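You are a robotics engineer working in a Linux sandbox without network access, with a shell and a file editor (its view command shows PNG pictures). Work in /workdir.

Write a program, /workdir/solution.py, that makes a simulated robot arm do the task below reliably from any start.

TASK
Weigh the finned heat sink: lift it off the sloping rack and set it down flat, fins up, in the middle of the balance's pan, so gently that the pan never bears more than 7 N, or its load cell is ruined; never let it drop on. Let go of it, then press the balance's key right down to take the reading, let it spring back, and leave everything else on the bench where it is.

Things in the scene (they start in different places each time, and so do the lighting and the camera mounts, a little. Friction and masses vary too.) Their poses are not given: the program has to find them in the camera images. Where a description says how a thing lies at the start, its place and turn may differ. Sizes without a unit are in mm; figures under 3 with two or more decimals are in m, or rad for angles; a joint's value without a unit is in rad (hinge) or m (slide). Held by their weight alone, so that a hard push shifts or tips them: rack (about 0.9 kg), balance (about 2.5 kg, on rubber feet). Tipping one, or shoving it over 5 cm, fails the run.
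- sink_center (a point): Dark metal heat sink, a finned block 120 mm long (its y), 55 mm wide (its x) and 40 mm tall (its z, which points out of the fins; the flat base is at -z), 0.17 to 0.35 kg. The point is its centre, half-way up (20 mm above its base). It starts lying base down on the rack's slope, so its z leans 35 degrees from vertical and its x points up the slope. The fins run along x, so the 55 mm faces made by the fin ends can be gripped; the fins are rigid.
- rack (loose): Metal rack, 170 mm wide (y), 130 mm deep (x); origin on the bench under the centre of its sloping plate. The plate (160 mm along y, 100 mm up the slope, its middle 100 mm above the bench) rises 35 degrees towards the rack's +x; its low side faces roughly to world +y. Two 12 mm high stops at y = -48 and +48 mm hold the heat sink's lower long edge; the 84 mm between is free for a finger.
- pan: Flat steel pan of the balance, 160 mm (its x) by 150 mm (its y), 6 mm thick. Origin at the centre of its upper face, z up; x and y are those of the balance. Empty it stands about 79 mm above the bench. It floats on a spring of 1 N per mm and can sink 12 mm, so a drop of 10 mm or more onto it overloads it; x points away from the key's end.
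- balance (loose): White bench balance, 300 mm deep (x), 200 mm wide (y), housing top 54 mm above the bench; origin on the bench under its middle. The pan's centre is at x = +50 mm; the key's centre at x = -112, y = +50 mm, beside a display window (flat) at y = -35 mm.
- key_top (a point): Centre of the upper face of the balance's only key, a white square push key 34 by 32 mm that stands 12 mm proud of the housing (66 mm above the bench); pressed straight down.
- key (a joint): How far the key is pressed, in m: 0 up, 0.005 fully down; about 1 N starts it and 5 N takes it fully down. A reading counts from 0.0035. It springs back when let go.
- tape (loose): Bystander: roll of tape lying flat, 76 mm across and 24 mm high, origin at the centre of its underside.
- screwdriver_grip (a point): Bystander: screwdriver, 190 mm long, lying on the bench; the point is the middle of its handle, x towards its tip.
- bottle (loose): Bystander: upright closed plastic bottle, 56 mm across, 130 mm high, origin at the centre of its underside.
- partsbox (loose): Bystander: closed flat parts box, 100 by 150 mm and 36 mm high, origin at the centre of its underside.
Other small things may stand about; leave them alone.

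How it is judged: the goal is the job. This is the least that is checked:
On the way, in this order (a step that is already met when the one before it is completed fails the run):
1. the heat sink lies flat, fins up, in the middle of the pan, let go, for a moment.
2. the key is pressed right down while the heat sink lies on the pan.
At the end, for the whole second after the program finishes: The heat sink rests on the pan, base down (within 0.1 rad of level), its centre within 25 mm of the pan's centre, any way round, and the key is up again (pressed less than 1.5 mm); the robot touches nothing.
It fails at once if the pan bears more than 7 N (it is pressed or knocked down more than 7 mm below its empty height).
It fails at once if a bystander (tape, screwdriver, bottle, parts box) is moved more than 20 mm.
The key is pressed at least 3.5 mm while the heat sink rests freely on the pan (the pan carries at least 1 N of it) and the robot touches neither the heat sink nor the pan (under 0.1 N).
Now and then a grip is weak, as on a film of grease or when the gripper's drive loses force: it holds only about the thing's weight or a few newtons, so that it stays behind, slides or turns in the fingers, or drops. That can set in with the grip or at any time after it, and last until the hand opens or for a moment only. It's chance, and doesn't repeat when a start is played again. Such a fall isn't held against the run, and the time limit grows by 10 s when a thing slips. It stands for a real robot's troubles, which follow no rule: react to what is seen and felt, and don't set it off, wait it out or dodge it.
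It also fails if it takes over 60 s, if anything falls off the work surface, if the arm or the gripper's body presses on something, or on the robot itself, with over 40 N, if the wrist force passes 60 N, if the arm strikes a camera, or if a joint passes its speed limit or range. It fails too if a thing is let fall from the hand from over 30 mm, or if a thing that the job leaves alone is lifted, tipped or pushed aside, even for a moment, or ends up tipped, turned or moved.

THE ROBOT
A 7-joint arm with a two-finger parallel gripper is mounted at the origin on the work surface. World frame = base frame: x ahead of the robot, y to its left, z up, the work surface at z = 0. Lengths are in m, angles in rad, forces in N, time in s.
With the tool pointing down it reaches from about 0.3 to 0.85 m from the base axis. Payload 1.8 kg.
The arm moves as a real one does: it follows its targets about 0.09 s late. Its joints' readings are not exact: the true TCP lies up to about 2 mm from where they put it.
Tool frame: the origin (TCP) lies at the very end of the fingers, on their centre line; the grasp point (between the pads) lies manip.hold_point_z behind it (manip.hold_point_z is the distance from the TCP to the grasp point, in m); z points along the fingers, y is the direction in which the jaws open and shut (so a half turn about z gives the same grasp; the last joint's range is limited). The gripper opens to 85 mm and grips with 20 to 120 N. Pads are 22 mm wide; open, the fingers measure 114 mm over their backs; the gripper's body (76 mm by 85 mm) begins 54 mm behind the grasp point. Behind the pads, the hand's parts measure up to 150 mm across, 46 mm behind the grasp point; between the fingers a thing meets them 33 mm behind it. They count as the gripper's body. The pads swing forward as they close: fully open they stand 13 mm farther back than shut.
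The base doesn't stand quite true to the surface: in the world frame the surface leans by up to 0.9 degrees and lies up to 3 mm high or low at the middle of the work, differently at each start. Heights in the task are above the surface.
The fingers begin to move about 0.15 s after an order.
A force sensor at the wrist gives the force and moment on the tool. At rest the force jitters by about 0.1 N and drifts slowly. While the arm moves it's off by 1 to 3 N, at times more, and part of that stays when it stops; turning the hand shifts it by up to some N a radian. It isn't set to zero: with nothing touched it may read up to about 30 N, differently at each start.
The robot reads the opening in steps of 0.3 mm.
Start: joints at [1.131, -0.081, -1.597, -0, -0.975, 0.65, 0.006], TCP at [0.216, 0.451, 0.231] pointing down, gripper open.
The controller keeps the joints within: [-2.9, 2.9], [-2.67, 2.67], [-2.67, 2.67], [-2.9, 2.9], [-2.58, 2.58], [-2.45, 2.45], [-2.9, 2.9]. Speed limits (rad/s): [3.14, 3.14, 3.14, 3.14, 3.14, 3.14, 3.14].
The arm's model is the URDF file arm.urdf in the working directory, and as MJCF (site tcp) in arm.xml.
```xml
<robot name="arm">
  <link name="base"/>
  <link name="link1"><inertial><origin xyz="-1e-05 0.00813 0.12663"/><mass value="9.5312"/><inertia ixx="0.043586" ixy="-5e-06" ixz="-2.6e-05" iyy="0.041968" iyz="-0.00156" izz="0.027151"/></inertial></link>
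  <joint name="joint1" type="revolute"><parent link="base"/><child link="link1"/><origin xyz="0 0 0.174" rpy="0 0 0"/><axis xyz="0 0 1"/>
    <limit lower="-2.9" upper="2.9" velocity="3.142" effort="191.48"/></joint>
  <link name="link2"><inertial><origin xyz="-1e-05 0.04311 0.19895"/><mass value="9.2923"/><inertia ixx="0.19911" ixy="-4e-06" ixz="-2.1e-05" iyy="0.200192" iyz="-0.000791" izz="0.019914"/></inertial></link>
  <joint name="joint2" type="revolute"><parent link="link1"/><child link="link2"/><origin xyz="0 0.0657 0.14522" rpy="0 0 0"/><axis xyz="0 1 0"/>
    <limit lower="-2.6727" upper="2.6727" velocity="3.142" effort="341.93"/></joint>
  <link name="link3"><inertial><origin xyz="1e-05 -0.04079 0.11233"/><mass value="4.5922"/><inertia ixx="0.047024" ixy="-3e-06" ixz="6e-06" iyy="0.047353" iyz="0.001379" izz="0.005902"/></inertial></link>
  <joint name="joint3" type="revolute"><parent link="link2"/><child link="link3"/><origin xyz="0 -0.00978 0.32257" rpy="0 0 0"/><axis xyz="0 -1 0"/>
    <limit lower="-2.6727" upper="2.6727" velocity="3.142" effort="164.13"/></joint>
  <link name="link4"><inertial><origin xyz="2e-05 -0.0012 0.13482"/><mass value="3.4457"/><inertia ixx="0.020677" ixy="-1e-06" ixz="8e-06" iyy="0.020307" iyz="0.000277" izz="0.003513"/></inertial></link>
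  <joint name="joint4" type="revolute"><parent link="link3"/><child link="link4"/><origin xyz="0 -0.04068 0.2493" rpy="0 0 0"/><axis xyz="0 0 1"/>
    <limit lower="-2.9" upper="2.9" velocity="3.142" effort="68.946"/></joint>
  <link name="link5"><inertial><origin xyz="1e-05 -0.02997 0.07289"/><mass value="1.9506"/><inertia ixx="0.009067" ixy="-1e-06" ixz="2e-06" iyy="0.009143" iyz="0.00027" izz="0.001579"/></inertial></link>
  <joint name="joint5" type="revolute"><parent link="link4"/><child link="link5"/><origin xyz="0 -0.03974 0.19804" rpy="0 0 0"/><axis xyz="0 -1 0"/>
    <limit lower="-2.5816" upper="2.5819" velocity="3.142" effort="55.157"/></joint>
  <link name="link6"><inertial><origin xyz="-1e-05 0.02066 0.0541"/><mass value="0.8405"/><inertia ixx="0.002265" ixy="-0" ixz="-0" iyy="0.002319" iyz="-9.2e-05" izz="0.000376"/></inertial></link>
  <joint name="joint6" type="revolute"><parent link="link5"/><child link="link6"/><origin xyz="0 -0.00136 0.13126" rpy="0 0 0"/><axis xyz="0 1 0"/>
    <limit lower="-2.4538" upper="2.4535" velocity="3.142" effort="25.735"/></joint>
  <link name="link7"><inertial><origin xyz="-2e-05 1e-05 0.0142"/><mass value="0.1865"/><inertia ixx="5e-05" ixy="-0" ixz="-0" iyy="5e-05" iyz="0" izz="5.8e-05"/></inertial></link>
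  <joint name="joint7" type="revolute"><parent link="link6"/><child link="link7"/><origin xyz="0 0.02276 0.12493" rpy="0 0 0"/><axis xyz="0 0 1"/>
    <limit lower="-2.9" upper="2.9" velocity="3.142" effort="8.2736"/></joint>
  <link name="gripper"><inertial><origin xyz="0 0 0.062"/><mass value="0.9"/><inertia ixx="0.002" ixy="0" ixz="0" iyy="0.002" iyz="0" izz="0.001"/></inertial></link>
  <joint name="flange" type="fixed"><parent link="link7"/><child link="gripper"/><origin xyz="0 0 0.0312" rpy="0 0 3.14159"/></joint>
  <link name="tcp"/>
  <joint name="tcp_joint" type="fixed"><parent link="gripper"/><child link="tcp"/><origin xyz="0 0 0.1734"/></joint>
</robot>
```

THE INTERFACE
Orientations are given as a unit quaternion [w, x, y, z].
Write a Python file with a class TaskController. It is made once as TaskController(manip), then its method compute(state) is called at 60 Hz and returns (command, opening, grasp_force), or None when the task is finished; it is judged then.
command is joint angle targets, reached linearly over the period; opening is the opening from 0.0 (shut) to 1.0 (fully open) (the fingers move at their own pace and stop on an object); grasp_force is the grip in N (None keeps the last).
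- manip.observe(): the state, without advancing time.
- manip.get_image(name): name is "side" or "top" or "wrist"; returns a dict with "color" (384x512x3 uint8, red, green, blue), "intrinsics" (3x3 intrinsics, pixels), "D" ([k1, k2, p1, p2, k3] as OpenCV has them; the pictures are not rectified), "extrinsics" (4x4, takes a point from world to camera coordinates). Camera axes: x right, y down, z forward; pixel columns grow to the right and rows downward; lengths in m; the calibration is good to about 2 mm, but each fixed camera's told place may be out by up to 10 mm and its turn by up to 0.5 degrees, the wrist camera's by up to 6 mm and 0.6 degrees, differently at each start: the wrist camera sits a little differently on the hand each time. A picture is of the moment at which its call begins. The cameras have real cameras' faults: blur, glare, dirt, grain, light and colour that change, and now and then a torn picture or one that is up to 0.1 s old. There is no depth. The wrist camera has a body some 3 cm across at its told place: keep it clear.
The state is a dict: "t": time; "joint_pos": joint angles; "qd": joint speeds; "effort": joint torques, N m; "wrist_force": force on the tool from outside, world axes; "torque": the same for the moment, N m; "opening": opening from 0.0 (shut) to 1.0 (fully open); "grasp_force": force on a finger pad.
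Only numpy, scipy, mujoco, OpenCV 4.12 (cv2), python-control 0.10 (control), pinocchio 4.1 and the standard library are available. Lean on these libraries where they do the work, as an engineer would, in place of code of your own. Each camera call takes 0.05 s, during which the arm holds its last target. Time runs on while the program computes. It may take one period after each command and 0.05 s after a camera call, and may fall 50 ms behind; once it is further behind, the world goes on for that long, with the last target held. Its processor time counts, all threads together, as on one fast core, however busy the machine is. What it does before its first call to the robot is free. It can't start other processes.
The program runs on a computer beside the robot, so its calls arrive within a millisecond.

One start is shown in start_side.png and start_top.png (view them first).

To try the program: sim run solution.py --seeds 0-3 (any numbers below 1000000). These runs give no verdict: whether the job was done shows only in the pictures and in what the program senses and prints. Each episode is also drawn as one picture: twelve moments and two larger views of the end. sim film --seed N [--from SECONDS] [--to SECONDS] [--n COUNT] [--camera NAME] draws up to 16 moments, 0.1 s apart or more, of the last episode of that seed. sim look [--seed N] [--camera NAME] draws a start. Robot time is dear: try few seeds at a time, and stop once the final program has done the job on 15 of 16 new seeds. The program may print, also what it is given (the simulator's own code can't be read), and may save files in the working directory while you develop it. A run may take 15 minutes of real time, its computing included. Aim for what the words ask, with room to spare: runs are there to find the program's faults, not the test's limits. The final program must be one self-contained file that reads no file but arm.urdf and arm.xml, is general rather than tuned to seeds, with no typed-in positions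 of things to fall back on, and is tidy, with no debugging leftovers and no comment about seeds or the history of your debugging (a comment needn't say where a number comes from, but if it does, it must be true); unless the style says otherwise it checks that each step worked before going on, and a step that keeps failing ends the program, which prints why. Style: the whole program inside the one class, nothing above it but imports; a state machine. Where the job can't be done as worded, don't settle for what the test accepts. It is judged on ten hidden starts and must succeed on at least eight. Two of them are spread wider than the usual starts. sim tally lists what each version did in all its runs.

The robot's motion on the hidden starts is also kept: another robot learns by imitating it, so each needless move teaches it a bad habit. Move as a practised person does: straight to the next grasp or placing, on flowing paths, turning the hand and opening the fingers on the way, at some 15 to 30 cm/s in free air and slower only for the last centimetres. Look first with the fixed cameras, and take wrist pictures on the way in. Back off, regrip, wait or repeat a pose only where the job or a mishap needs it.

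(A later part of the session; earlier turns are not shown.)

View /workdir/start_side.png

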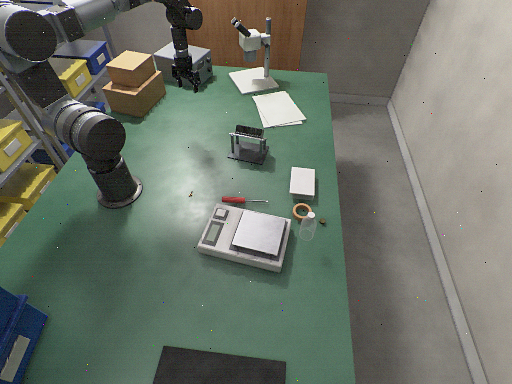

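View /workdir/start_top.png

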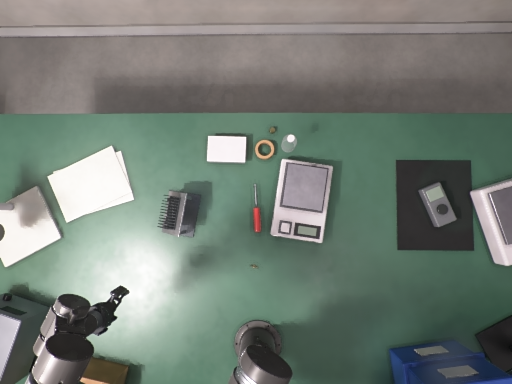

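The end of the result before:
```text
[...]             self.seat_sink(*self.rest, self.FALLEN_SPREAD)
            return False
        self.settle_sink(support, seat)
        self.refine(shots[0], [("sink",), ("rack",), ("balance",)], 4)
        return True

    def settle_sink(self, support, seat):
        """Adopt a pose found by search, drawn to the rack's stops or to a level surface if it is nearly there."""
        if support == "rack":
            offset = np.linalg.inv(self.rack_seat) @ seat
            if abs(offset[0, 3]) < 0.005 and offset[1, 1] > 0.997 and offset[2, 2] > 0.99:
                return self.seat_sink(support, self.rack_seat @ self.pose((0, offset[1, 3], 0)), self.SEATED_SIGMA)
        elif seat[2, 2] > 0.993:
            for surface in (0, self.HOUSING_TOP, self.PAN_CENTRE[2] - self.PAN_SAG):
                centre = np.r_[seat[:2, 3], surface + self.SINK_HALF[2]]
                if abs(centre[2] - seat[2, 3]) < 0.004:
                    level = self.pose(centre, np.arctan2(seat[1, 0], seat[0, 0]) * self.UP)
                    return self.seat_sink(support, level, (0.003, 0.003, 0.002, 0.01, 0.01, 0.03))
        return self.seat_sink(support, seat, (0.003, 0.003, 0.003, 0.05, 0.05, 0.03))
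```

```bash
cd /workdir && cat solution.py | head -520
```

```bash
cd /workdir && tail -n +521 solution.py
```

```text
from itertools import product

import cv2
import mujoco
import numpy as np
from scipy.interpolate import BSpline
from scipy.spatial.transform import Rotation


class TaskController:
    """Moves a heat sink from its rack to a balance's pan and presses the balance's key.

    Seeing: edge models of the rack, the sink, the balance and the fingers are fitted to the pictures.
    One Kalman filter holds their poses, the lean of the bench and the errors of the three cameras.

    Doing: a state machine. Each state is a generator that yields once per control period and
    returns the name of the next state.
    """

    DT = 1 / 60
    UP = np.array([0.0, 0.0, 1.0])
    MAX_ENTRIES = 8         # how often one state may be entered before the program gives up

    CRUISE = 0.28           # m/s in free air
    CREEP = 0.012           # m/s when feeling for the pan or the key
    ACCELERATION = 0.7      # m/s^2
    TURN_RATE = 1.3         # rad/s
    HOVER = 0.010           # height over the pan at which the creeping starts

    SINK_HALF = np.array([0.0275, 0.06, 0.02])
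    PAN_CENTRE = np.array([0.05, 0, 0.079])
    PAN_SAG = 0.0025        # under the sink's weight
    HOUSING_TOP = 0.054
    KEY_TOP = np.array([-0.112, 0.05, 0.066])
    GRIP_DEPTH = 0.013      # TCP below the sink's centre
    GRIP_FORCE = 45
    STRONG_GRIP = 120       # once the grip has been felt to weaken
    ROLL = 0.85             # rad; a uniform block on its side would tip over at 0.63
    WRIST_TO_TCP = 0.33
    SHOULDER = (0, 0, 0.319)
    MID_REACH = 0.55
    STROKE = 0.085

    # Layout of the filter's state. SHOT is the camera pose error peculiar to the latest picture.
    BENCH = slice(0, 3)
    PLACE = {"rack": slice(3, 6), "balance": slice(6, 9)}
    SINK = slice(9, 15)
    CAMERA = {"top": slice(15, 21), "side": slice(21, 27), "wrist": slice(27, 33)}
    SHOT = slice(33, 39)
    THINGS = ("rack", "sink", "balance")

    # Uncertainties of the sink's pose, along and about its own axes.
    SEATED_SIGMA = (0.0005, 0.008, 0.0002, 0.002, 0.002, 0.005)
    HELD_SIGMA = (0.0003, 0.003, 0.002, 0.008, 0.003, 0.003)
    NEAR_SPREAD = (0.0005, 0.0015, 0.0015, 0.01, 0, 0)
    SLIP_SPREAD = (0, 0.006, 0.012, 0.2, 0, 0)
    FALLEN_SPREAD = (0.007, 0.007, 0.007, 0.12, 0.12, 0.12)

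    # Least scores: of edges for a picture to be used; of edges and contrasts for a held sink to be made out,
    # for a free one to be found, and for a free one to be looked for no further.
    SEEN, HELD, FOUND, SURE = 0.15, 0.5, 0.6, 0.72

    def __init__(self, manip):
        cv2.setNumThreads(1)
        self.manip = manip
        self.arm = mujoco.MjModel.from_xml_path("arm.xml")
        self.arm_data = mujoco.MjData(self.arm)
        self.lens_maps = {}
        self.random = np.random.default_rng(0)
        self.build_models()
        self.reset_estimate()
        self.states = {
            "survey": self.survey, "reach": self.reach, "grip": self.grip, "carry": self.carry,
            "set_down": self.set_down, "release": self.release, "go_to_key": self.go_to_key,
            "press": self.press, "withdraw": self.withdraw, "put_back": self.put_back,
            "roll": self.roll, "steady": self.steady, "search": self.search, "back_off": self.back_off,
        }
        self.entries = dict.fromkeys(self.states, 0)
        self.running = self.survey()
        self.sensed, self.forces = None, []
        self.q, self.q_step = None, np.zeros(7)         # joint targets and their last change
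        self.opening, self.grip_force = 1.0, self.GRIP_FORCE
        self.mount = None           # told pose of the wrist camera in the tool frame
        self.width = None           # of the sink between the fingers
        self.felt_width = None      # of the sink, when the fingers found it lying otherwise than it was seen
        self.picked_at = None       # tool pose of the last grip
        self.place_yaw = None       # of the sink on the pan
        self.rest = None            # support and seat on which the sink last rested
        self.look_near = None       # where to look for the sink if it goes missing
        self.views_tried = 0
        self.grip_unseen = False    # the held sink cannot be made out in the pictures

    # ------------------------------------------------------------------ state machine

    def compute(self, state):
        self.sensed = state
        self.forces.append(np.array(state["wrist_force"]))
        if self.q is None:
            self.q = np.array(state["joint_pos"], float)
        before = self.q
        while True:
            try:
                next(self.running)
                self.q_step = self.q - before
                return self.q, self.opening, self.grip_force
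            except StopIteration as end:
                name = end.value
            if name in self.states and self.entries[name] >= self.MAX_ENTRIES:
                name = self.report(f"the step '{name}' keeps failing", "failed")
            if name not in self.states:
                return None
            self.entries[name] += 1
            self.running = self.states[name]()

    def report(self, message, next_state):
        print(f"{self.sensed['t']:.1f} s: {message} -> {next_state}")
        return next_state

    def survey(self):
        """Find the balance and the rack with the fixed cameras, and the wrist camera's error from the fingers."""
        yield
        wrist, top, side = self.snap("wrist"), self.snap("top"), self.snap("side")
        self.reset_estimate()
        if self.locate(top, side, ("balance",), np.radians(np.arange(-60, 61, 7.5))) < 0.3:
            return self.report("the balance is not to be seen", "survey")
        if self.locate(top, side, ("rack", "sink"), np.radians(np.arange(-180, 1, 9))) < 0.21:
            return self.report("the rack with the heat sink is not to be seen", "survey")
        self.refine(top, [("rack", "sink"), ("balance",)], 3)
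        self.refine(side, [("rack", "sink"), ("balance",)], 8)
        self.refine(wrist, [("left_pad",), ("right_pad",)], 20)
        return "reach"

    def reach(self):
        """Bring the open fingers round the sink, correcting the aim with a wrist picture on the way in."""
        self.opening, self.grip_force = 1.0, self.GRIP_FORCE
        self.note_rest()
        start = self.tool_pose(self.q)
        grasp = self.choose_grasp(start)
        goal = self.body_pose("sink") @ grasp
        end, back = goal[:3, 3], -goal[:3, 2]
        away = start[:3, 3] - end
        aside = np.linalg.norm(away - (away @ back) * back)
        via = []
        if aside > 0.01 or away @ back > 0.06:
            stand_off = np.clip(max(0.8 * away @ back, aside), 0.065, 0.15)
            via = [self.within_reach(end + distance * back, back) for distance in np.linspace(stand_off, 0.04, 3)]
            if away @ back < 0.05 and np.linalg.norm(away) < 0.1:
                via.insert(0, start[:3, 3] - 0.05 * start[:3, 2])
        group = ("rack", "sink") if self.support == "rack" else ("sink",)
        scores = []

        def look():
            if max(scores, default=0) < 0.3:
                scores.append(self.refine(self.snap("wrist"), [group], 20 if self.support == "rack" else 8))
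            return len(scores) > 1 and max(scores) < self.SEEN and "the heat sink is not where it was expected"

        looks = [(-0.07, 0.11, look), (-0.045, 0.11, look)] if via else []
        trouble = yield from self.glide(via, lambda: self.body_pose("sink") @ grasp, turn=(0, -0.1), looks=looks,
                                        guard=lambda: self.bumped(10))
        return self.report(trouble, "back_off") if trouble else "grip"

    def grip(self):
        """Close the fingers, the last millimetres slowly, and check that they stop at the sink's width."""
        self.width = self.width_as_it_lies()
        self.opening = (self.width + 0.009) / self.STROKE
        firm, gaps = (self.width - 0.015) / self.STROKE, []
        for _ in range(90):
            rate = 0.14 if self.gap() < self.width + 0.0005 else 0.035
            self.opening = max(firm, self.opening - rate * self.DT / self.STROKE)
            yield
            gaps.append(self.gap())
            if len(gaps) > 20 and gaps[-5] - gaps[-1] < 0.0002 and self.sensed["grasp_force"] > 1:
                break
        self.opening = firm
        if abs(self.gap() - self.width) > 0.004:
            self.felt_width = next((width for width in 2 * self.SINK_HALF if abs(self.gap() - width) < 0.003), None)
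            return self.report(f"the fingers stopped {1000 * self.gap():.0f} mm apart", "back_off")
        self.picked_at, self.views_tried, self.felt_width, self.grip_unseen = self.tool_pose(self.q), 0, None, False
        # The pads centre the sink and square the gripped faces to themselves.
        tool, shot = self.tool_pose(self.sensed["joint_pos"]), self.snap("wrist")
        held = np.linalg.inv(tool) @ self.body_pose("sink")
        gripped = 2 if self.attitude() == "side" else 0
        held[:3, :3] = Rotation.align_vectors([(0, np.sign(held[1, gripped]), 0), held[:3, 1]], np.eye(3)[[gripped, 1]],
                                              weights=(np.inf, 1))[0].as_matrix()
        held[1, 3] = 0
        self.note_rest()
        if self.attitude() == "side":
            self.seat_sink("bench", np.linalg.inv(self.body_pose("bench")) @ tool @ held, self.FALLEN_SPREAD)
            self.find_base_side(shot)
            return self.report("the heat sink lies on its side", "roll")
        self.seat_sink("hand", held, self.HELD_SIGMA)
        score, move = self.fit_sink([shot], (0, 0.002, 0.003, 0.008, 0, 0), 1000)
        if score > self.HELD:
            self.move_sink(move, self.HELD_SIGMA)
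        return "carry"

    def carry(self):
        """Lift the sink clear, level it on the way and slow down just above the pan, watching the grip."""
        start = self.tool_pose(self.q)
        sink = self.body_pose("sink", tool=start)
        self.place_yaw = np.arctan2(-sink[0, 1], sink[1, 1]) - self.x[self.PLACE["balance"]][2]
        hover = self.HOVER * (3 if self.grip_unseen else 1)
        end = self.place_pose(hover)[:3, 3]
        lifting = self.near_pick(0.005)
        lifted = start[:3, 3] + 0.03 * lifting * sink[:3, 2]
        height = max(lifted[2], end[2] + 0.078)
        over_start, over_end = np.r_[lifted[:2], height], np.r_[end[:2], height]
        span = np.linalg.norm(over_end - over_start)
        way = (over_end - over_start) / max(span, 0.12)
        via = [lifted, over_start, over_start + 0.05 * way, over_end - 0.05 * way, over_end, end + 0.03 * self.UP]
        if span < 0.08:
            via = [lifted, np.r_[end[:2], max(lifted[2], (lifted[2] + end[2]) / 2)]]

        def look():
            shot = self.snap("wrist")
            if not self.grip_unseen and self.has_shifted(shot):
                return "the heat sink has shifted in the fingers"
            self.move_sink(np.zeros(6), self.HELD_SIGMA)
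            self.refine(shot, [("sink",), ("balance",)], 6)
            return None

        def guard():
            if self.sensed["grasp_force"] < 0.7 * self.GRIP_FORCE:
                self.grip_force = self.STRONG_GRIP
                if lifting and self.near_pick(0.02):
                    return "the grip is weak"
            over_pan = np.linalg.norm(self.tool_pose(self.q)[:3, 3] - end) < 0.02
            return self.dropped() or (over_pan and self.force(3)[2] - self.unloaded() > 3 and "the pan is met early")

        looks = [(0.025, 0.11, look)] * lifting + [(-0.06, 0.1, look), (-0.015, 0.1, look)]
        trouble = yield from self.glide(via, lambda: self.place_pose(hover), turn=(0.03 * lifting, 0.21),
                                        looks=looks, guard=guard, end_speed=self.CREEP)
        if not trouble:
            return "set_down"
        remedies = {"the grip is weak": "put_back", "the pan is met early": "set_down"}
        return self.report(trouble, "search" if self.dropped() else remedies.get(trouble, "steady"))

    def set_down(self):
        """Creep down until the pan carries about the sink's weight, and check that it still does at rest."""
        target, touch_height = self.tool_pose(self.q), self.place_pose(0)[2, 3]
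        while target[2, 3] > touch_height - 0.03:
            if self.dropped():
                return self.report(self.dropped(), "search")
            unloaded = self.unloaded()
            early = self.tool_pose(self.sensed["joint_pos"])[2, 3] > touch_height + 0.004
            if self.force(4)[2] - unloaded > (2.0 if early else 1.2):
                yield from self.hold(0.14)
                load = self.force(4)[2] - unloaded
                if load > 1.2:
                    return self.report(f"the pan bears {load:.1f} N", "release")
            target[2, 3] -= self.CREEP * self.DT
            self.command(target)
            yield
        return self.report("the pan was not felt", "steady")

    def release(self):
        """Open the fingers and check that they have let go."""
        sink = self.body_pose("sink", tool=self.tool_pose(self.sensed["joint_pos"]))
        centre = self.apply(np.linalg.inv(self.body_pose("balance")), sink[:3, 3])
        centre[2] = self.PAN_CENTRE[2] - self.PAN_SAG + self.SINK_HALF[2]
        self.seat_sink("balance", self.pose(centre, self.place_yaw * self.UP), (0.003, 0.003, 0.002, 0.005, 0.005, 0.02))
        self.note_rest()
        opened = yield from self.open_fingers(0.072)
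        return "go_to_key" if opened else self.report("the fingers do not open", "release")

    def go_to_key(self):
        """Rise off the sink, check that it lies well on the pan, and shut the fingers on the way to the key."""
        start = self.tool_pose(self.q)
        end = self.key_pose(start)[:3, 3]
        height = max(start[2, 3], self.apply(self.body_pose("balance"), self.PAN_CENTRE)[2] + 0.07)
        rise = height - start[2, 3]
        over_start, over_end = np.r_[start[:2, 3], height], np.r_[end[:2], height]
        via = [(start[:3, 3] + over_start) / 2, over_start, (over_start + over_end) / 2, over_end, end + 0.025 * self.UP]

        def look():
            for _ in range(2):
                shot = self.snap("wrist")
                self.refine(shot, [("sink",), ("balance",)], 10)
                if self.fit_sink([shot], self.NEAR_SPREAD, 300)[0] > self.FOUND and self.well_placed():
                    return None
            return "the heat sink does not lie well on the pan"

        def shut():
            self.opening = 0.0

        looks = [(0.02, 0.1, look)] * bool(rise > 0.03) + [(rise, self.CRUISE, shut)]
        trouble = yield from self.glide(via, lambda: self.key_pose(start), turn=(0.03, -0.05), looks=looks,
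                                        guard=lambda: self.bumped(10), end_speed=self.CREEP)
        return self.report(trouble, "back_off") if trouble else "press"

    def press(self):
        """Press until the key is on its stop, and check that it gave way like a key."""
        target, free = self.tool_pose(self.q), self.force(20)[2]
        lowest, first_touch = target[2, 3] - 0.024, target[2, 3]
        while target[2, 3] > lowest and self.force(3)[2] - free < 6.5:
            if self.force(3)[2] - free < 1.8:
                first_touch = self.tool_pose(self.sensed["joint_pos"])[2, 3]
            target[2, 3] -= self.CREEP * self.DT
            self.command(target)
            yield
        yield from self.hold(0.2)
        travel = first_touch - self.tool_pose(self.sensed["joint_pos"])[2, 3]
        push = self.force(5)[2] - free
        if push < 6 or travel < 0.002:
            return self.report("the key did not go right down", "back_off")
        return self.report(f"the key gave way and stopped under {push:.0f} N", "withdraw")

    def withdraw(self):
        """Rise off the key so that it springs back, and check that the load on the fingers has gone."""
        goal = self.pose(0.04 * self.UP) @ self.tool_pose(self.q)
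        yield from self.glide([], lambda: goal)
        yield from self.hold(0.05)
        if self.sensed["grasp_force"] > 3:
            return self.report("the fingers still touch something", "withdraw")
        return self.report(f"the reading is taken, with the heat sink {1000 * self.off_centre():.0f} mm off centre", "done")

    def put_back(self):
        """Lower a badly held sink on to the place it came from, to take it afresh."""
        yield from self.hold(0.1)
        before = self.force(5)[2]
        yield from self.glide([], lambda: self.picked_at, top_speed=0.025,
                              guard=lambda: self.dropped() or self.force(3)[2] - before > 4.5)
        return "search"

    def roll(self):
        """Tip a sink that lies on its side past its balancing point, so that it settles on its base when let go."""
        yield from self.hold(0.1)
        start, sink = self.tool_pose(self.q), self.body_pose("sink")
        centre, fins = sink[:3, 3], np.r_[sink[:2, 2], 0] / np.linalg.norm(sink[:2, 2])
        edge = centre - self.SINK_HALF[2] * fins - self.SINK_HALF[0] * self.UP

        def rolled(angle, shift, turn):
            tipped = self.pose(edge + 0.002 * self.UP, angle * np.cross(fins, self.UP)) @ self.pose(-edge)
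            return self.pose(centre + shift * fins, turn * self.UP) @ self.pose(-centre) @ tipped

        def merit(choice):
            tool = rolled(self.ROLL, *choice) @ start
            wrist = np.linalg.norm(tool[:2, 3] - self.WRIST_TO_TCP * tool[:2, 2])
            room = min(self.clearance(tool, True), wrist - 0.38, 0.85 - wrist, 0.008)
            return room - 0.01 * choice[0] - 0.001 * abs(choice[1])

        choice = max(product((0, 0.03, 0.06), (0, -0.5, 0.5, -1, 1)), key=merit)
        goal = rolled(self.ROLL, *choice) @ start
        trouble = yield from self.glide([pose[:3, 3] + 0.025 * self.UP for pose in (start, goal)], lambda: goal,
                                        top_speed=0.08, guard=lambda: self.dropped() or self.bumped(10))
        if trouble:
            return self.report(trouble, "back_off")
        landed = np.linalg.inv(self.body_pose("bench")) @ rolled(np.pi / 2, *choice) @ sink
        self.seat_sink("bench", landed, self.FALLEN_SPREAD)
        self.note_rest()
        return "back_off"

    def steady(self):
        """Hold still and measure how the sink now lies in the fingers."""
        for _ in range(3):
            yield from self.hold(0.15)
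            if self.dropped():
                return self.report(self.dropped(), "search")
            score, move = self.fit_sink([self.snap("wrist")], self.SLIP_SPREAD, 12000)
            if score > self.HELD:
                self.move_sink(move, self.HELD_SIGMA)
                poorly_held = move[2] < -0.006 or abs(move[3]) > 0.2
                return "put_back" if poorly_held and self.near_pick(0.06) else "carry"
        self.grip_unseen = True
        return self.report("the heat sink cannot be made out in the fingers, so it is set down by feel", "carry")

    def search(self):
        """Open the hand and find where the sink has come to rest."""
        if self.support == "hand":
            self.look_near = self.tool_pose(self.sensed["joint_pos"])[:3, 3]
        yield from self.open_fingers(0.084)
        yield from self.hold(0.1)
        if not self.find_sink([self.snap("wrist"), self.snap("side")]):
            self.felt_width = None
            return self.report("the heat sink is not to be seen", "back_off" if self.views_tried < 3 else "failed")
        sink, tool = self.body_pose("sink")[:3, 3], self.tool_pose(self.q)[:3, 3]
        if self.support != "rack" and not self.views_tried and np.linalg.norm((sink - tool)[:2]) > 0.03:
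            self.note_rest()
            return self.report("the heat sink has fallen", "back_off")
        if self.attitude() == "fins":
            return self.report("the heat sink lies on its fins, and I cannot turn it over",
                               "back_off" if self.views_tried < 2 else "failed")
        return "go_to_key" if self.well_placed() else "reach"

    def back_off(self):
        """Take the hand to a view from above the sink; if that has been tried, view from another angle."""
        start = self.tool_pose(self.q)
        if self.gap() > 0.01:
            yield from self.open_fingers(0.075)
        yaw = np.arctan2(start[1, 0], start[0, 0])
        if self.views_tried:
            yaw += 0.7 * np.sign(self.q[6])
        goal = self.pose(np.r_[self.look_near[:2], 0.22], yaw * self.UP) @ self.pose(rotvec=(np.pi, 0, 0))
        self.views_tried += 1
        yield from self.glide([start[:3, 3] - d * start[:3, 2] for d in (0.04, 0.08) if start[2, 3] < 0.16], lambda: goal,
                              turn=(0.04, 0))
        return "search"

    # ------------------------------------------------------------------ goals and guards

    def gap(self):
        return self.STROKE * self.sensed["opening"]

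    def force(self, periods):
        return np.mean(self.forces[-periods:], axis=0)

    def unloaded(self):
        """The vertical wrist force a moment ago, as the zero for feeling a contact."""
        return np.median(self.forces[-50:-9], axis=0)[2]

    def bumped(self, limit):
        change = self.force(3) - np.median(self.forces[-30:], axis=0)
        return np.linalg.norm(change) > limit and "the hand has bumped into something"

    def dropped(self):
        return self.gap() < self.width - 0.006 and "the heat sink has slipped out"

    def near_pick(self, distance):
        return bool(np.linalg.norm(self.tool_pose(self.q)[:3, 3] - self.picked_at[:3, 3]) < distance)

    def off_centre(self):
        centre = self.apply(np.linalg.inv(self.body_pose("balance")), self.body_pose("sink")[:3, 3])
        return np.linalg.norm((centre - self.PAN_CENTRE)[:2])

    def well_placed(self):
        return self.support == "balance" and self.body_pose("sink")[2, 2] > 0.996 and self.off_centre() < 0.016

    def attitude(self):
        """What the sink lies on, or would if set down: its "base", its "side" or its "fins"."""
        upward = 1 if self.support == "hand" else self.body_pose("sink")[2, 2]
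        return "base" if upward > 0.6 else "side" if upward > -0.6 else "fins"

    def width_as_it_lies(self):
        return 2 * self.SINK_HALF[2 if self.attitude() == "side" else 0]

    def hand_balls(self, with_sink=False):
        """Centres, in the tool frame, and radii of balls that cover the open hand and its camera."""
        balls = [((0, side * y, z), radius) for side in (-1, 1) for y, z, radius in ((48, -22, 9), (57, -70, 18), (40, -100, 20))]
        balls += [((0, 0, z), 45) for z in (-115, -160, -210)] + [(1000 * self.mount[:3, 3], 22)]
        balls += [((x, 0, 5), 30) for x in (-40, 0, 40) if with_sink]
        return [np.array(column) / 1000 for column in zip(*balls)]

    def clearance(self, tool, with_sink=False):
        """How far the hand stays from the rack and the balance."""
        centres, radii = self.hand_balls(with_sink)
        gaps = []
        for name in self.PLACE:
            for T, half in self.solids[name]:
                local = self.apply(np.linalg.inv(self.body_pose(name) @ T) @ tool, centres)
                gaps.append(np.linalg.norm(np.maximum(np.abs(local) - half, 0), axis=1) - radii)
        return np.min(gaps)

    def choose_grasp(self, tool):
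        """The tool's pose in the sink's frame.

        On the rack it is square across the fin ends and a little uphill, so as not to press on the stops.
        A fallen sink is gripped less deep if it leans, and aslant or off centre if the hand needs the room.
        """
        sink = self.body_pose("sink")
        along = sink[:3, 1] @ tool[:3, 0]
        flip = np.sign(along if self.picked_at is not None and abs(along) > 0.8 else sink[:2, 1] @ sink[:2, 3])
        axis = 0 if self.attitude() == "side" else 2
        down = -np.sign(sink[2, axis]) * np.eye(3)[axis]
        square = np.eye(4)
        square[:3, :3] = np.column_stack([(0, flip, 0), np.cross(down, (0, flip, 0)), down])
        if self.support == "rack":
            return self.pose((0.001, 0, -self.GRIP_DEPTH)) @ square
        depth = -0.01 if self.attitude() == "side" else max(self.GRIP_DEPTH - 0.002 - 0.025 * abs(sink[2, 0]), 0)

        def option(offset, slant):
            return square @ self.pose((offset, 0, depth - 0.008 * abs(slant)), (0, slant, 0))

        def merit(choice):
            return min(self.clearance(sink @ option(*choice)), 0.006) - 0.05 * abs(choice[0]) - 0.002 * abs(choice[1])

        return option(*max(product((0, -0.015, 0.015, -0.03, 0.03), (0, -0.25, 0.25, -0.5, 0.5)), key=merit))

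    def within_reach(self, point, back):
        """A TCP position drawn in as far as needed to keep the arm from stretching straight."""
        shoulder_to_wrist = point + self.WRIST_TO_TCP * back - self.SHOULDER
        return point - shoulder_to_wrist * max(0, 1 - 0.875 / np.linalg.norm(shoulder_to_wrist))

    def place_pose(self, height):
        """The tool pose that holds the sink level, its base at the given height over the pan's centre."""
        centre = self.PAN_CENTRE + (self.SINK_HALF[2] + height) * self.UP
        held = self.body_pose("sink", tool=np.eye(4))
        return self.body_pose("balance") @ self.pose(centre, self.place_yaw * self.UP) @ np.linalg.inv(held)

    def key_pose(self, tool):
        """The tool upright just above the key, turned as the given pose is."""
        yaw = np.arctan2(tool[1, 0], tool[0, 0])
        above = self.apply(self.body_pose("balance"), self.KEY_TOP + 0.007 * self.UP)
        return self.pose(above, yaw * self.UP) @ self.pose(rotvec=(np.pi, 0, 0))

    # ------------------------------------------------------------------ motion

    @staticmethod
    def pose(position=(0, 0, 0), rotvec=(0, 0, 0)):
        T = np.eye(4)
        T[:3, :3] = cv2.Rodrigues(np.array(rotvec, float))[0]
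        T[:3, 3] = position
        return T

    @staticmethod
    def apply(T, points):
        return points @ T[:3, :3].T + T[:3, 3]

    @staticmethod
    def difference(A, B):
        """The shift and the rotation vector that take pose B to pose A."""
        quat, turn = np.zeros(4), np.zeros(3)
        mujoco.mju_mat2Quat(quat, (A[:3, :3] @ B[:3, :3].T).ravel())
        mujoco.mju_quat2Vel(turn, quat, 1)
        return np.r_[A[:3, 3] - B[:3, 3], turn]

    def displaced(self, T, change):
        moved = self.pose(rotvec=change[3:]) @ T
        moved[:3, 3] = T[:3, 3] + change[:3]
        return moved
```

```text
    def tool_pose(self, q):
        self.arm_data.qpos[:] = q
        mujoco.mj_kinematics(self.arm, self.arm_data)
        T = np.eye(4)
        T[:3, :3] = self.arm_data.site_xmat[0].reshape(3, 3)
        T[:3, 3] = self.arm_data.site_xpos[0]
        return T

    def command(self, target):
        """Step the joint targets to a tool pose; the spare freedom bends joint 5 in step with the elbow."""
        q, J = self.q.copy(), np.zeros((6, 7))
        pull = min(0.2, 50 * np.linalg.norm(self.difference(target, self.tool_pose(q))[:3]))
        for i in range(3):
            error = self.difference(target, self.tool_pose(q))
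            mujoco.mj_comPos(self.arm, self.arm_data)
            mujoco.mj_jacSite(self.arm, self.arm_data, J[:3], J[3:], 0)
            bias = pull * (i == 0) * (0.6 * q[2] - q[4]) * np.eye(7)[4]
            q += bias + J.T @ np.linalg.solve(J @ J.T + 1e-4 * np.eye(6), error - J @ bias)
        step = q - self.q
        step /= max(1, np.abs(step).max() / (2.2 * self.DT))
        self.q = np.clip(self.q + step, self.arm.jnt_range[:, 0] + 0.03, self.arm.jnt_range[:, 1] - 0.03)

    def hold(self, seconds):
        for _ in range(round(seconds / self.DT)):
            yield

    def open_fingers(self, gap):
        """Returns whether the fingers opened as far as the gap."""
        self.opening = 1.0
        for _ in range(75):
            if self.gap() > gap:
                return True
            yield
        return False

    def brake(self):
        step = self.q_step
        travel = np.linalg.norm(self.difference(self.tool_pose(self.q + step), self.tool_pose(self.q))[:3])
        for share in np.linspace(1, 0, 3 + round(travel / self.DT ** 2 / (2.5 * self.ACCELERATION)))[1:]:
            self.q = self.q + share * step
            yield

    def plan(self, points, angle, turn, slow_spots, top_speed, end_speed):
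        """Per period along a B-spline over the points: position, share of the turn, and distance covered.

        Places along the path are distances from its start, or from its end if negative.
        """
        degree = min(3, len(points) - 1)
        knots = np.r_[np.zeros(degree), np.linspace(0, 1, len(points) - degree + 1), np.ones(degree)]
        curve = BSpline(knots, np.array(points), degree)(np.linspace(0, 1, 400))
        along = np.r_[0, np.cumsum(np.linalg.norm(np.diff(curve, axis=0), axis=1) + 1e-7)]
        length = along[-1]
        s, ds = np.linspace(0, length, 300, retstep=True)
        curve = np.column_stack([np.interp(s, along, c) for c in curve.T])
        first = min(turn[0], 0.3 * length)
        last = min(turn[1], 0.75 * length) if turn[1] > 0 else max(length + turn[1], 0.6 * length)
        share = 0.5 - 0.5 * np.cos(np.pi * np.clip((s - first) / (last - first), 0, 1))
        bend = np.linalg.norm(np.gradient(np.gradient(curve, ds, axis=0), ds, axis=0), axis=1)
        speed = np.minimum(top_speed, np.sqrt(1.5 * self.ACCELERATION / (bend + 1e-6)))
        speed[s < last] = np.minimum(speed[s < last], self.TURN_RATE / (angle * np.gradient(share, ds).max() + 1e-6))
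        speed = np.minimum(speed, max(end_speed, 0.025) + 3 * (length - s))
        for place, limit in slow_spots:
            near = s < place if place >= 0 else s > length + place - 0.015
            speed[near] = np.minimum(speed[near], limit)
        speed[0], speed[-1] = 0, end_speed
        speed = np.sqrt((speed ** 2 + 2 * self.ACCELERATION * np.abs(s[:, None] - s)).min(axis=1))
        times = np.r_[0, np.cumsum(2 * ds / (speed[1:] + speed[:-1]))]
        ticks = np.arange(-5, times[-1] / self.DT + (1 if end_speed else 6)) * self.DT
        covered = np.convolve(np.interp(ticks, times, s), np.ones(6) / 6, "valid")[1:]
        return np.column_stack([np.interp(covered, s, c) for c in curve.T]), np.interp(covered, s, share), covered

    def glide(self, via, goal, turn=(0, 0), looks=(), guard=None, top_speed=CRUISE, end_speed=0.0):
        """Flow past the via points to goal(), which may be revised on the way.

        The hand turns between the two places in turn. Each look is (place, speed limit between there and
        that end of the path, action). Returns None on arrival, or, after braking, the complaint of the
        guard or of an action.
        """
        start, planned = self.tool_pose(self.q), goal()
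        rotation = self.difference(planned, start)[3:]
        path, shares, covered = self.plan([start[:3, 3], *via, planned[:3, 3]], np.linalg.norm(rotation), turn,
                                          [look[:2] for look in looks], top_speed, end_speed)
        due = sorted(((place if place >= 0 else covered[-1] + place, action) for place, _, action in looks), key=lambda d: d[0])
        wanted, eased, correction = np.zeros((3, 6))
        i = 0
        while i < len(path) or np.abs(wanted - correction)[:3].max() > 0.0007:
            k = min(i, len(path) - 1)
            complaint = guard and guard()
            if not complaint and due and covered[k] >= due[0][0]:
                complaint = due.pop(0)[1]()
                wanted = self.difference(goal(), planned)
            if complaint:
                yield from self.brake()
                return complaint
            eased += 0.2 * (wanted * shares[k] - eased)
            correction += 0.2 * (eased - correction)
            nominal = self.displaced(start, np.r_[path[k] - start[:3, 3], shares[k] * rotation])
            self.command(self.displaced(nominal, correction))
            i += 1
            yield

    # ------------------------------------------------------------------ models

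    def box(self, centre, size, frame=np.eye(4)):
        """A box given in mm, as its pose and half sizes in m."""
        return frame @ self.pose(np.array(centre) / 1000), np.array(size) / 2000

    def outline(self, box, spacing, top_only=False, axes=(0, 1, 2), contrast=0):
        """Samples of a box's edges, as rows of point, direction and contrast (+1 lighter inside, -1 darker, 0 either)."""
        T, half = box
        rows = []
        for axis in axes:
            if half[axis] < 0.003 or (top_only and axis == 2):
                continue
            b, c = [i for i in range(3) if i != axis]
            count = max(2, round(2000 * half[axis] / spacing))
            for side_b in (-1, 1):
                for side_c in (1,) if top_only else (-1, 1):
                    points = np.zeros((count, 3))
                    points[:, axis] = 0.92 * half[axis] * ((2 * np.arange(count) + 1) / count - 1)
                    points[:, b], points[:, c] = side_b * half[b], side_c * half[c]
                    direction = T[:3, axis] * side_b * (1 if axis == 0 else -1)
                    rows.append(np.c_[self.apply(T, points), np.tile(np.r_[direction, contrast], (count, 1))])
        return np.vstack(rows)

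    def pad_outline(self, side):
        """Samples of the outline of a fully open finger's tip as the wrist camera sees it."""
        inner, outer, tip = 42.8 * side, 49.5 * side, -13.5
        corners = np.array([(9.8, outer, tip - 14), (9.8, outer, tip), (9.8, inner, tip), (-10.5, inner, tip),
                            (-10.5, inner, tip - 20)]) / 1000
        return np.array([np.r_[a + share * (b - a), side * (a - b) / np.linalg.norm(b - a), -1]
                         for a, b in zip(corners, corners[1:]) for share in np.linspace(0.2, 0.8, 8)])

    def build_models(self):
        """Shapes in each thing's own frame: the task's sizes, and details measured in wrist pictures."""
        box, outline = self.box, self.outline
        slope = self.pose((0, 0, 0.1), (0, -np.radians(35), 0))
        self.rack_seat = slope @ self.pose((-0.0025, 0, 0.02))
        foot = box((0, 0, 3), (130, 170, 6))
        plate = box((0, 0, -2.5), (100, 160, 5), slope)
        block = box((0, 0, 0), 2000 * self.SINK_HALF)
        base = box((0, 0, -16), (55, 120, 8))
        fins = [box((0, y, 4), (55, 2.5, 32)) for y in np.linspace(-58.75, 58.75, 12)]
        housing = box((0, 0, 30), (300, 200, 48))
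        pan = box((50, 0, 76), (160, 150, 6))
        key = box((-112, 50, 60), (34, 32, 12))
        markings = [(box((50, 0, 55), (170, 160, 0)), 24, -1), (box((-112, 50, 55), (48, 46, 0)), 12, -1),
                    (box((-112, -35, 55), (50, 100, 0)), 12, -1), (box((-112, -35, 55), (32, 72, 0)), 12, 1)]
        self.solids = {"rack": [foot, plate], "sink": [block], "fins": [base, box((0, 0, 0), (30, 120, 40))],
                       "balance": [housing, pan, key]}
        self.edges = {
            "rack": np.vstack([outline(foot, 14, True), outline(plate, 10, True)]),
            "sink": outline(block, 9),
            "fins": np.vstack([outline(base, 8, axes=(0, 1)), *(outline(fin, 14, True) for fin in (fins[0], fins[-1])),
                               *(outline((T, half * (0.7, 1, 1)), 10, True, contrast=1) for T, half in fins[1:-1]),
                               *(outline(fin, 12, axes=(2,)) for fin in (fins[0], fins[-1]))]),
            "balance": np.vstack([outline(housing, 22), outline(pan, 18, True), outline(key, 10, True, contrast=1),
                                  *(outline(shape, spacing, True, contrast=sign) for shape, spacing, sign in markings)]),
            "left_pad": self.pad_outline(-1),
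            "right_pad": self.pad_outline(1),
        }
        self.fin_end_edges = {side: np.array([(side * half[0], T[1, 3] + y * half[1], z, 0, 0, 1, 0) for T, half in fins[1:-1]
                                              for y in (-1, 1) for z in (-0.006, 0.004, 0.014)]) for side in (-1, 1)}

        def stripes(spots):
            """Pairs of points, on a fin and in the gap beside it, at each (x, z)."""
            return np.array([[(x, T[1, 3], z), (x, T[1, 3] + y, z)] for T, _ in fins[1:-1]
                             for x, z in spots for y in (-0.0035, 0.0035)]).reshape(-1, 2, 3)

        # Per striped face: its normal, pairs that show stripes, and pairs on the base's rim that show none.
        self.striped_faces = [(self.UP, stripes([(x, 0.02) for x in (-0.015, 0, 0.015)]), stripes([]))]
        self.striped_faces += [(np.array([side, 0, 0]), stripes([(0.0275 * side, z) for z in (-0.008, 0.004, 0.017)]),
                                stripes([(0.0275 * side, -0.016)])) for side in (-1, 1)]

    def hand_solids(self, gap):
        """Boxes, in the tool frame, for the parts of the hand that block the wrist camera's view."""
        parts = [self.box((0, 0, -104), (40, 200, 40))]
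        for side in (-1, 1):
            parts.append(self.box((0, side * (500 * gap + 6), -30), (25, 14, 48)))
            parts.append(self.box((0, side * (500 * gap + 27), -72), (30, 70, 44)))
        return parts

    # ------------------------------------------------------------------ estimate

    def reset_estimate(self):
        self.x = np.zeros(self.SHOT.stop)
        sigma = np.full(len(self.x), 1e-4)
        sigma[self.BENCH] = 0.002, 0.007, 0.007
        for place in self.PLACE.values():
            sigma[place] = 0.05, 0.05, 0.2
        for name, camera in self.CAMERA.items():
            sigma[camera] = np.repeat((0.003, 0.005) if name == "wrist" else (0.005, 0.004), 3)
        self.P = np.diag(sigma ** 2)
        self.seat_sink("rack", self.rack_seat, self.SEATED_SIGMA)

    def seat_sink(self, support, seat, sigma):
        """From now on reckon the sink's pose from the given seat on the support, with that uncertainty."""
        self.support, self.seat = support, seat
        self.x[self.SINK], self.P[self.SINK], self.P[:, self.SINK] = 0, 0, 0
        self.P[self.SINK, self.SINK] = np.diag(np.square(sigma))

    def note_rest(self):
        """Remember where the sink is resting, as the first place to look should it go missing."""
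        self.rest = self.support, np.linalg.inv(self.body_pose(self.support)) @ self.body_pose("sink")
        self.look_near = self.body_pose("sink")[:3, 3]

    def body_pose(self, name, x=None, tool=None):
        x = self.x if x is None else x
        if name == "bench":
            height, roll, pitch = x[self.BENCH]
            return self.pose((0, 0, height + self.MID_REACH * pitch), (roll, pitch, 0))
        if name == "sink":
            offset = x[self.SINK]
            return self.body_pose(self.support, x, tool) @ self.seat @ self.pose(offset[:3], offset[3:])
        if name in self.PLACE:
            px, py, yaw = x[self.PLACE[name]]
            return self.body_pose("bench", x) @ self.pose((px, py, 0), (0, 0, yaw))
        return tool

    def view_of(self, shot, name, x=None):
        """A body's pose in the frame of the camera that took the shot."""
        x = self.x if x is None else x
        error = x[self.CAMERA[shot["name"]]]
        if (self.support if name == "sink" else name) in ("bench", *self.PLACE):
            error = error + x[self.SHOT]
        return np.linalg.inv(shot["camera"] @ self.pose(error[:3], error[3:])) @ self.body_pose(name, x, shot["tool"])

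    # ------------------------------------------------------------------ pictures

    def snap(self, name):
        state = self.manip.observe()
        return self.develop(name, self.manip.get_image(name), state)

    def develop(self, name, raw, state):
        """A shot: the rectified picture, its edge field, and where the camera was and how fast it moved."""
        K = np.array(raw["intrinsics"], float)
        if name not in self.lens_maps:
            size = raw["color"].shape[1::-1]
            self.lens_maps[name] = cv2.initUndistortRectifyMap(K, np.array(raw["D"], float), None, K, size, cv2.CV_16SC2)
        image = cv2.remap(raw["color"], *self.lens_maps[name], cv2.INTER_LINEAR, borderMode=cv2.BORDER_REPLICATE)
        image = cv2.GaussianBlur(image.astype(np.float32), (5, 5), 1.0 if name == "wrist" else 0.6)
        tool, camera = self.tool_pose(state["joint_pos"]), np.linalg.inv(raw["extrinsics"])
        drift, hand = np.zeros(6), []
        if name == "wrist":
            if self.mount is None:
                self.mount = np.linalg.inv(tool) @ camera
            hand = self.hand_solids(self.STROKE * state["opening"])
            later = self.tool_pose(state["joint_pos"] + 0.01 * state["qd"])
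            drift = self.difference(np.linalg.inv(tool @ self.mount) @ later @ self.mount, np.eye(4)) / 0.01
            tool = camera @ np.linalg.inv(self.mount)
        tone = cv2.log(image[..., 1] + 15)
        return {"name": name, "image": image, "tone": tone, "field": self.edge_field(image), "K": K, "camera": camera,
                "tool": tool, "drift": drift, "hand": hand}

    @staticmethod
    def edge_field(image):
        """Per pixel, the edge direction as a doubled angle, weighted by strength against the local contrast."""
        gx, gy = cv2.Sobel(image, -1, 1, 0, scale=1 / 8), cv2.Sobel(image, -1, 0, 1, scale=1 / 8)
        xx, yy, xy = (cv2.transform(a, np.full((1, 3), 1 / 3)) for a in (gx * gx, gy * gy, gx * gy))
        energy = xx + yy
        scale = 1 / (energy + cv2.blur(energy, (15, 15)) + 4 * np.median(energy[::8, ::8]) + 0.5)
< truncated lines 262-359 >
...ry: entry[0])
        return score

    @staticmethod
    def match_edges(shot, uv, along, contrast, reach):
        """Across each edge sample, the offset to the likeliest edge in the picture, with the normal and a weight."""
        normal = np.c_[-along[:, 1], along[:, 0]]
        steps = np.arange(-reach - 1, reach + 1.1, 0.5)
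        line = uv[:, None] + steps[:, None] * normal[:, None]
        profile = sum(cv2.remap(shot["image"], (line + k * along[:, None]).astype(np.float32), None, cv2.INTER_LINEAR,
                                borderMode=cv2.BORDER_REPLICATE) for k in (-1, 1)) / 2
        slope = profile[:, 2:] - profile[:, :-2]
        strength = np.sqrt(np.einsum("ijk,ijk->ij", slope, slope))
        middle = strength[:, 1:-1]
        peak = (middle >= strength[:, :-2]) & (middle > strength[:, 2:]) & (slope[:, 1:-1, 1] * contrast[:, None] >= 0)
        merit = peak * np.sqrt(middle) * np.exp(-(steps[2:-2] / reach) ** 2)
        rows, best = np.arange(len(uv)), merit.argmax(1)
        a, b, c = (strength[rows, best + k] for k in range(3))
        offset = steps[best + 2] + 0.25 * np.clip((c - a) / np.maximum(2 * b - a - c, 1e-6), -1, 1)
        return offset, normal, (merit[rows, best] > 0) * b ** 2 / (b ** 2 + 50)

    def pixel_jacobian(self, shot, name, edges, x):
        base = self.project(shot, self.view_of(shot, name, x), edges[:, :3])
        J = np.zeros((len(edges), 2, len(x)))
        carrier = self.support if name == "sink" else name
        columns = [self.CAMERA[shot["name"]]] + [self.SINK] * (name == "sink")
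        if carrier in ("bench", *self.PLACE):
            columns += [self.BENCH, self.PLACE.get(carrier, slice(0, 0))]
        for i in np.r_[tuple(columns)]:
            nudged = x.copy()
            nudged[i] += 1e-5
            J[..., i] = (self.project(shot, self.view_of(shot, name, nudged), edges[:, :3]) - base) / 1e-5
        if carrier in ("bench", *self.PLACE):
            J[..., self.SHOT] = J[..., self.CAMERA[shot["name"]]]
        return J

    def refine(self, shot, groups, reach):
        """Iterated Kalman update from the edges of groups of bodies, each sought within reach pixels.

        Returns the edge score of the first group; a picture with a poor score leaves the estimate as it was.
        """
        x0, P0 = self.x.copy(), self.P.copy()
        x0[self.SHOT], P0[self.SHOT], P0[:, self.SHOT] = -0.01 * shot["drift"], 0, 0
        jitter = np.repeat((0.0005, 0.001) if shot["name"] == "wrist" else (1e-4, 1e-4), 3)
        P0[self.SHOT, self.SHOT] = np.diag(jitter ** 2) + 0.04 ** 2 * np.outer(shot["drift"], shot["drift"])
        prior, x = np.linalg.inv(P0), x0
        bodies = []
        for names in groups:
            seen = {name: self.visible_edges(shot, name, x) for name in names}
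            shift, _ = self.best_shift(shot, seen, reach, x)
            bodies += [(name, e, shift, self.pixel_jacobian(shot, name, e, x)) for name, e in seen.items() if len(e) >= 12]
        if not any(body[0] in groups[0] for body in bodies):
            return 0.0
        for k, width in enumerate((5, 4, 3, 2.5) if shot["name"] == "wrist" else (3, 2.5, 2, 2)):
            rows = []
            for name, edges, shift, J in bodies:
                uv, along = self.pixels(shot, self.view_of(shot, name, x), edges)
                shift = shift * (k == 0)
                offset, normal, weight = self.match_edges(shot, uv + shift, along, edges[:, 6], width)
                rows.append((np.einsum("ij,ijk->ik", normal, J), offset + normal @ shift, offset, weight))
            H, error, residual, weight = map(np.concatenate, zip(*rows))
            for _ in range(3):
                trust = weight / (1 + (residual / (0.3 * width)) ** 2) / 2.0 ** 2
                information = prior + np.einsum("ij,ik->jk", H * trust[:, None], H)
                step = np.linalg.solve(information, H.T @ (trust * error) + prior @ (x0 - x))
                residual = error - H @ step
            x = x + step
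        score = self.best_shift(shot, {name: edges for name, edges, *_ in bodies if name in groups[0]}, 1, x)[1]
        if score > self.SEEN:
            self.x, self.P = x, np.linalg.inv(information)
            self.x[self.SHOT] = 0
        return score

    # ------------------------------------------------------------------ a sink that has moved

    def sink_scorer(self, shot, rough=False):
        """A function that scores moves of the sink (shift and rotation vector in its own frame) against a shot.

        The score adds the edges' fit and the contrast of point pairs: the fin tops are lighter than the
        gaps, and a free sink is darker than its surroundings. The rough score uses only the latter.
        """
        view, held = self.view_of(shot, "sink"), self.support == "hand"
        edges = self.edges["sink"][:0] if rough else self.visible_edges(shot, "sink")
        along = self.pixels(shot, view, edges)[1]
        contrasts = [] if held else [(self.rim_pairs(), 0.35, 0.5)]
        if shot["name"] == "wrist" and not rough:
            facing = [(self.facing(view, normal), *pairs) for normal, *pairs in self.striped_faces]
            facing = [face for face in facing if face[0] > 0.3]
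            for amount, striped, plain in facing:
                weight = 0.5 * amount / sum(face[0] for face in facing)
                contrasts += [(pairs[self.unhidden(shot, "sink", pairs[:, 0], self.x, ())], 0.08, share * weight)
                              for pairs, share in ((striped, 1), (plain, -0.5))]
        tone = shot["tone"] if held else self.without_hand(shot)
        to_pixels = shot["K"] @ view[:3]

        def score(moves):
            matrices = np.concatenate([to_pixels[:, :3] @ Rotation.from_rotvec(moves[:, 3:]).as_matrix(),
                                       self.apply(to_pixels, moves[:, :3])[..., None]], axis=2).astype(np.float32)

            def project(points):
                points = np.c_[points, np.ones(len(points))].T.astype(np.float32)
                u, v, w = (cv2.gemm(np.ascontiguousarray(matrices[:, i]), points, 1, None, 0) for i in range(3))
                return u / w, v / w

            total = np.zeros(len(moves))
            if len(edges) > 12:
                total += self.edge_scores(shot["field"], *project(edges[:, :3]), along)
            for pairs, scale, weight in contrasts:
                if len(pairs) > 8:
                    light, dark = (cv2.remap(tone, *project(pairs[:, k]), cv2.INTER_NEAREST, borderValue=np.nan) for k in (0, 1))
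                    total += weight * np.nansum(np.tanh((light - dark) / scale), axis=1) / len(pairs)
            return total
        return score

    def rim_pairs(self):
        """Pairs of points just outside and just inside the outline of the sink as it lies."""
        across = np.eye(3)[2 if self.attitude() == "side" else 0]
        length, half = np.eye(3)[1], across @ self.SINK_HALF
        rim = [(side * half * across + y * length, side * across) for side in (-1, 1) for y in np.linspace(-0.05, 0.05, 9)]
        rim += [(x * half * across + side * 0.06 * length, side * length) for side in (-1, 1) for x in np.linspace(-0.6, 0.6, 5)]
        return np.array([(point + 0.018 * out, point - 0.009 * out) for point, out in rim])

    def without_hand(self, shot):
        """The shot's tones, blanked where the hand is."""
        tone, view = shot["tone"].copy(), self.view_of(shot, "hand")
        corners = np.array(list(product((-1, 1), repeat=3)))
        for T, half in shot["hand"]:
            uv = self.project(shot, view @ T, corners * (half + 0.002))
            cv2.fillConvexPoly(tone, cv2.convexHull(uv.astype(np.int32)), np.nan)
        return tone

    def fit_sink(self, shots, spread, count):
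        """Annealed random search for the sink within the spread of its present pose: the score and the move."""
        weights = [2.0 if shot["name"] == "wrist" else 1.0 for shot in shots]
        scorers = [self.sink_scorer(shot) for shot in shots]
        spread, moves = np.array(spread, float), np.zeros((1, 6))
        for stage, scale in enumerate((1, 0.3, 0.12, 0.05, 0.02)):
            parents = moves[self.random.integers(len(moves), size=count // 4 if stage else count)]
            fresh = parents + scale * spread * self.random.standard_normal(parents.shape)
            moves = np.vstack([moves, np.clip(fresh, -2.5 * spread, 2.5 * spread)])
            scores = np.average([scorer(moves) for scorer in scorers], axis=0, weights=weights)
            scores -= 0.005 * ((moves / (spread + 1e-9)) ** 2).sum(axis=1)
            order = np.argsort(-scores)[:max(3, count // 100 >> stage)]
            moves, best = moves[order], scores[order[0]]
        return best, moves[0]

    def move_sink(self, move, sigma):
        seat = self.seat @ self.pose(*np.split(self.x[self.SINK], 2)) @ self.pose(*np.split(move, 2))
        self.seat_sink(self.support, seat, sigma)

    def has_shifted(self, shot):
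        """Whether the held sink fits the picture badly where it was, or clearly better elsewhere."""
        near, _ = self.fit_sink([shot], self.NEAR_SPREAD, 300)
        far, move = self.fit_sink([shot], self.SLIP_SPREAD, 2000)
        return near < self.HELD or (far > near + 0.07 and (abs(move[2]) > 0.004 or abs(move[3]) > 0.1))

    def find_base_side(self, shot):
        """Of a sink on its side, turn the pose over if need be so that the base is at the rim without stripes."""
        top = np.sign(self.body_pose("sink")[2, 0]) * self.SINK_HALF[0]

        def stripiness(z):
            line = np.array([(top, y, z) for y in np.arange(-0.056, 0.056, 0.001)])
            uv = self.project(shot, self.view_of(shot, "sink"), line[self.unhidden(shot, "sink", line, self.x, ())])
            tones = shot["tone"][uv[:, 1].astype(int), uv[:, 0].astype(int)]
            return np.abs(tones[4:] - tones[:-4]).sum() / max(len(tones), 1)

        if stripiness(-0.016) > stripiness(0.016):
            self.move_sink(np.r_[0, 0, 0, 0, np.pi, 0], self.FALLEN_SPREAD)

    def resting_places(self, shots):
        """The likeliest poses of the sink, any way up, around the place of its fall, as (support, seat)."""
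        bench_to = {name: np.linalg.inv(self.body_pose(name)) @ self.body_pose("bench") for name in ("bench", *self.PLACE)}
        spots = np.mgrid[-0.2:0.2:0.008, -0.2:0.2:0.008, 0:1].reshape(3, -1).T + np.r_[self.look_near[:2], 0]
        spots = spots[(np.abs(self.apply(bench_to["rack"], spots)[:, :2]) > (0.065, 0.085)).any(axis=1)]
        beside_balance = (np.abs(self.apply(bench_to["balance"], spots)[:, :2]) - (0.15, 0.1)).max(axis=1)
        spots = spots[(beside_balance < 0) | (beside_balance > 0.018)]
        on_balance = self.apply(bench_to["balance"], spots)[:, :2]
        spots[:, 2] = self.SINK_HALF[2]
        spots[(np.abs(on_balance) < (0.15, 0.1)).all(axis=1), 2] += self.HOUSING_TOP
        on_pan = (np.abs(on_balance - self.PAN_CENTRE[:2]) < (0.08, 0.075)).all(axis=1)
        spots[on_pan, 2] = self.PAN_CENTRE[2] - self.PAN_SAG + self.SINK_HALF[2]
        yaws, table = np.radians(np.arange(0, 180, 12)), []
        for yaw in yaws:
            self.seat_sink("bench", self.pose(rotvec=yaw * self.UP), self.FALLEN_SPREAD)
            moves = np.c_[spots @ self.seat[:3, :3], 0 * spots]
            table.append(sum((2 if shot["name"] == "wrist" else 1) * self.sink_scorer(shot, True)(moves) for shot in shots))
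        table, places = np.array(table), []
        for _ in range(3):
            i, j = np.unravel_index(np.argmax(table), table.shape)
            table[:, np.linalg.norm(spots - spots[j], axis=1) < 0.03] = -1
            support = "balance" if on_pan[j] else "bench"
            seat = bench_to[support] @ self.pose(spots[j], yaws[i] * self.UP)
            places.append((support, seat))
            places.append((support, seat @ self.pose(rotvec=(0, np.pi, 0))))
            raised = (self.SINK_HALF[0] - self.SINK_HALF[2]) * self.UP
            places += [(support, seat @ self.pose(raised, (0, side * np.pi / 2, 0))) for side in (-1, 1)]
        return places

    def find_sink(self, shots):
        """Look for the sink where it was picked up, and failing that all around; returns whether it was found."""
        def attempt(support, seat, spread, count):
            self.seat_sink(support, seat, self.FALLEN_SPREAD)
            if self.felt_width is not None and abs(self.felt_width - self.width_as_it_lies()) > 0.004:
                return 0.0, support, seat
            if spread is None:
                spread = (0.001, 0.009, 0.008, 0.1, 0, 0) if self.attitude() == "side" else (0.008, 0.009, 0.001, 0, 0, 0.1)
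            for share in (1, 0.3):
                score, move = self.fit_sink(shots, share * np.array(spread), round(share * count))
                self.move_sink(move, self.FALLEN_SPREAD)
            return score, support, self.seat

        tries = [attempt(*self.rest, (0.004, 0.008, 0.002, 0.02, 0.02, 0.05), 1500)]
        if tries[0][0] < self.SURE or self.views_tried:
            tries.append(attempt("rack", self.rack_seat, (0.01, 0.02, 0.003, 0.04, 0.06, 0.15), 4000))
            tries += [attempt(*place, None, 1500) for place in self.resting_places(shots)]
            # It may also lean on something, but only a clearly better fit is taken as proof of that.
            for _, *place in sorted(tries, key=lambda entry: -entry[0])[:2]:
                score, *place = attempt(*place, self.FALLEN_SPREAD, 4000)
                sink = self.body_pose("sink")
                if sink[2, 3] - np.abs(sink[2, :3]) @ self.SINK_HALF > -0.005:
                    tries.append((score - 0.1, *place))
        score, support, seat = max(tries, key=lambda entry: entry[0])
        if score < self.FOUND:
            self.seat_sink(*self.rest, self.FALLEN_SPREAD)
            return False
        self.settle_sink(support, seat)
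        self.refine(shots[0], [("sink",), ("rack",), ("balance",)], 4)
        return True

    def settle_sink(self, support, seat):
        """Adopt a pose found by search, drawn to the rack's stops or to a level surface if it is nearly there."""
        if support == "rack":
            offset = np.linalg.inv(self.rack_seat) @ seat
            if abs(offset[0, 3]) < 0.005 and offset[1, 1] > 0.997 and offset[2, 2] > 0.99:
                return self.seat_sink(support, self.rack_seat @ self.pose((0, offset[1, 3], 0)), self.SEATED_SIGMA)
        elif seat[2, 2] > 0.993:
            for surface in (0, self.HOUSING_TOP, self.PAN_CENTRE[2] - self.PAN_SAG):
                centre = np.r_[seat[:2, 3], surface + self.SINK_HALF[2]]
                if abs(centre[2] - seat[2, 3]) < 0.004:
                    level = self.pose(centre, np.arctan2(seat[1, 0], seat[0, 0]) * self.UP)
                    return self.seat_sink(support, level, (0.003, 0.003, 0.002, 0.01, 0.01, 0.03))
        return self.seat_sink(support, seat, (0.003, 0.003, 0.003, 0.05, 0.05, 0.03))
```

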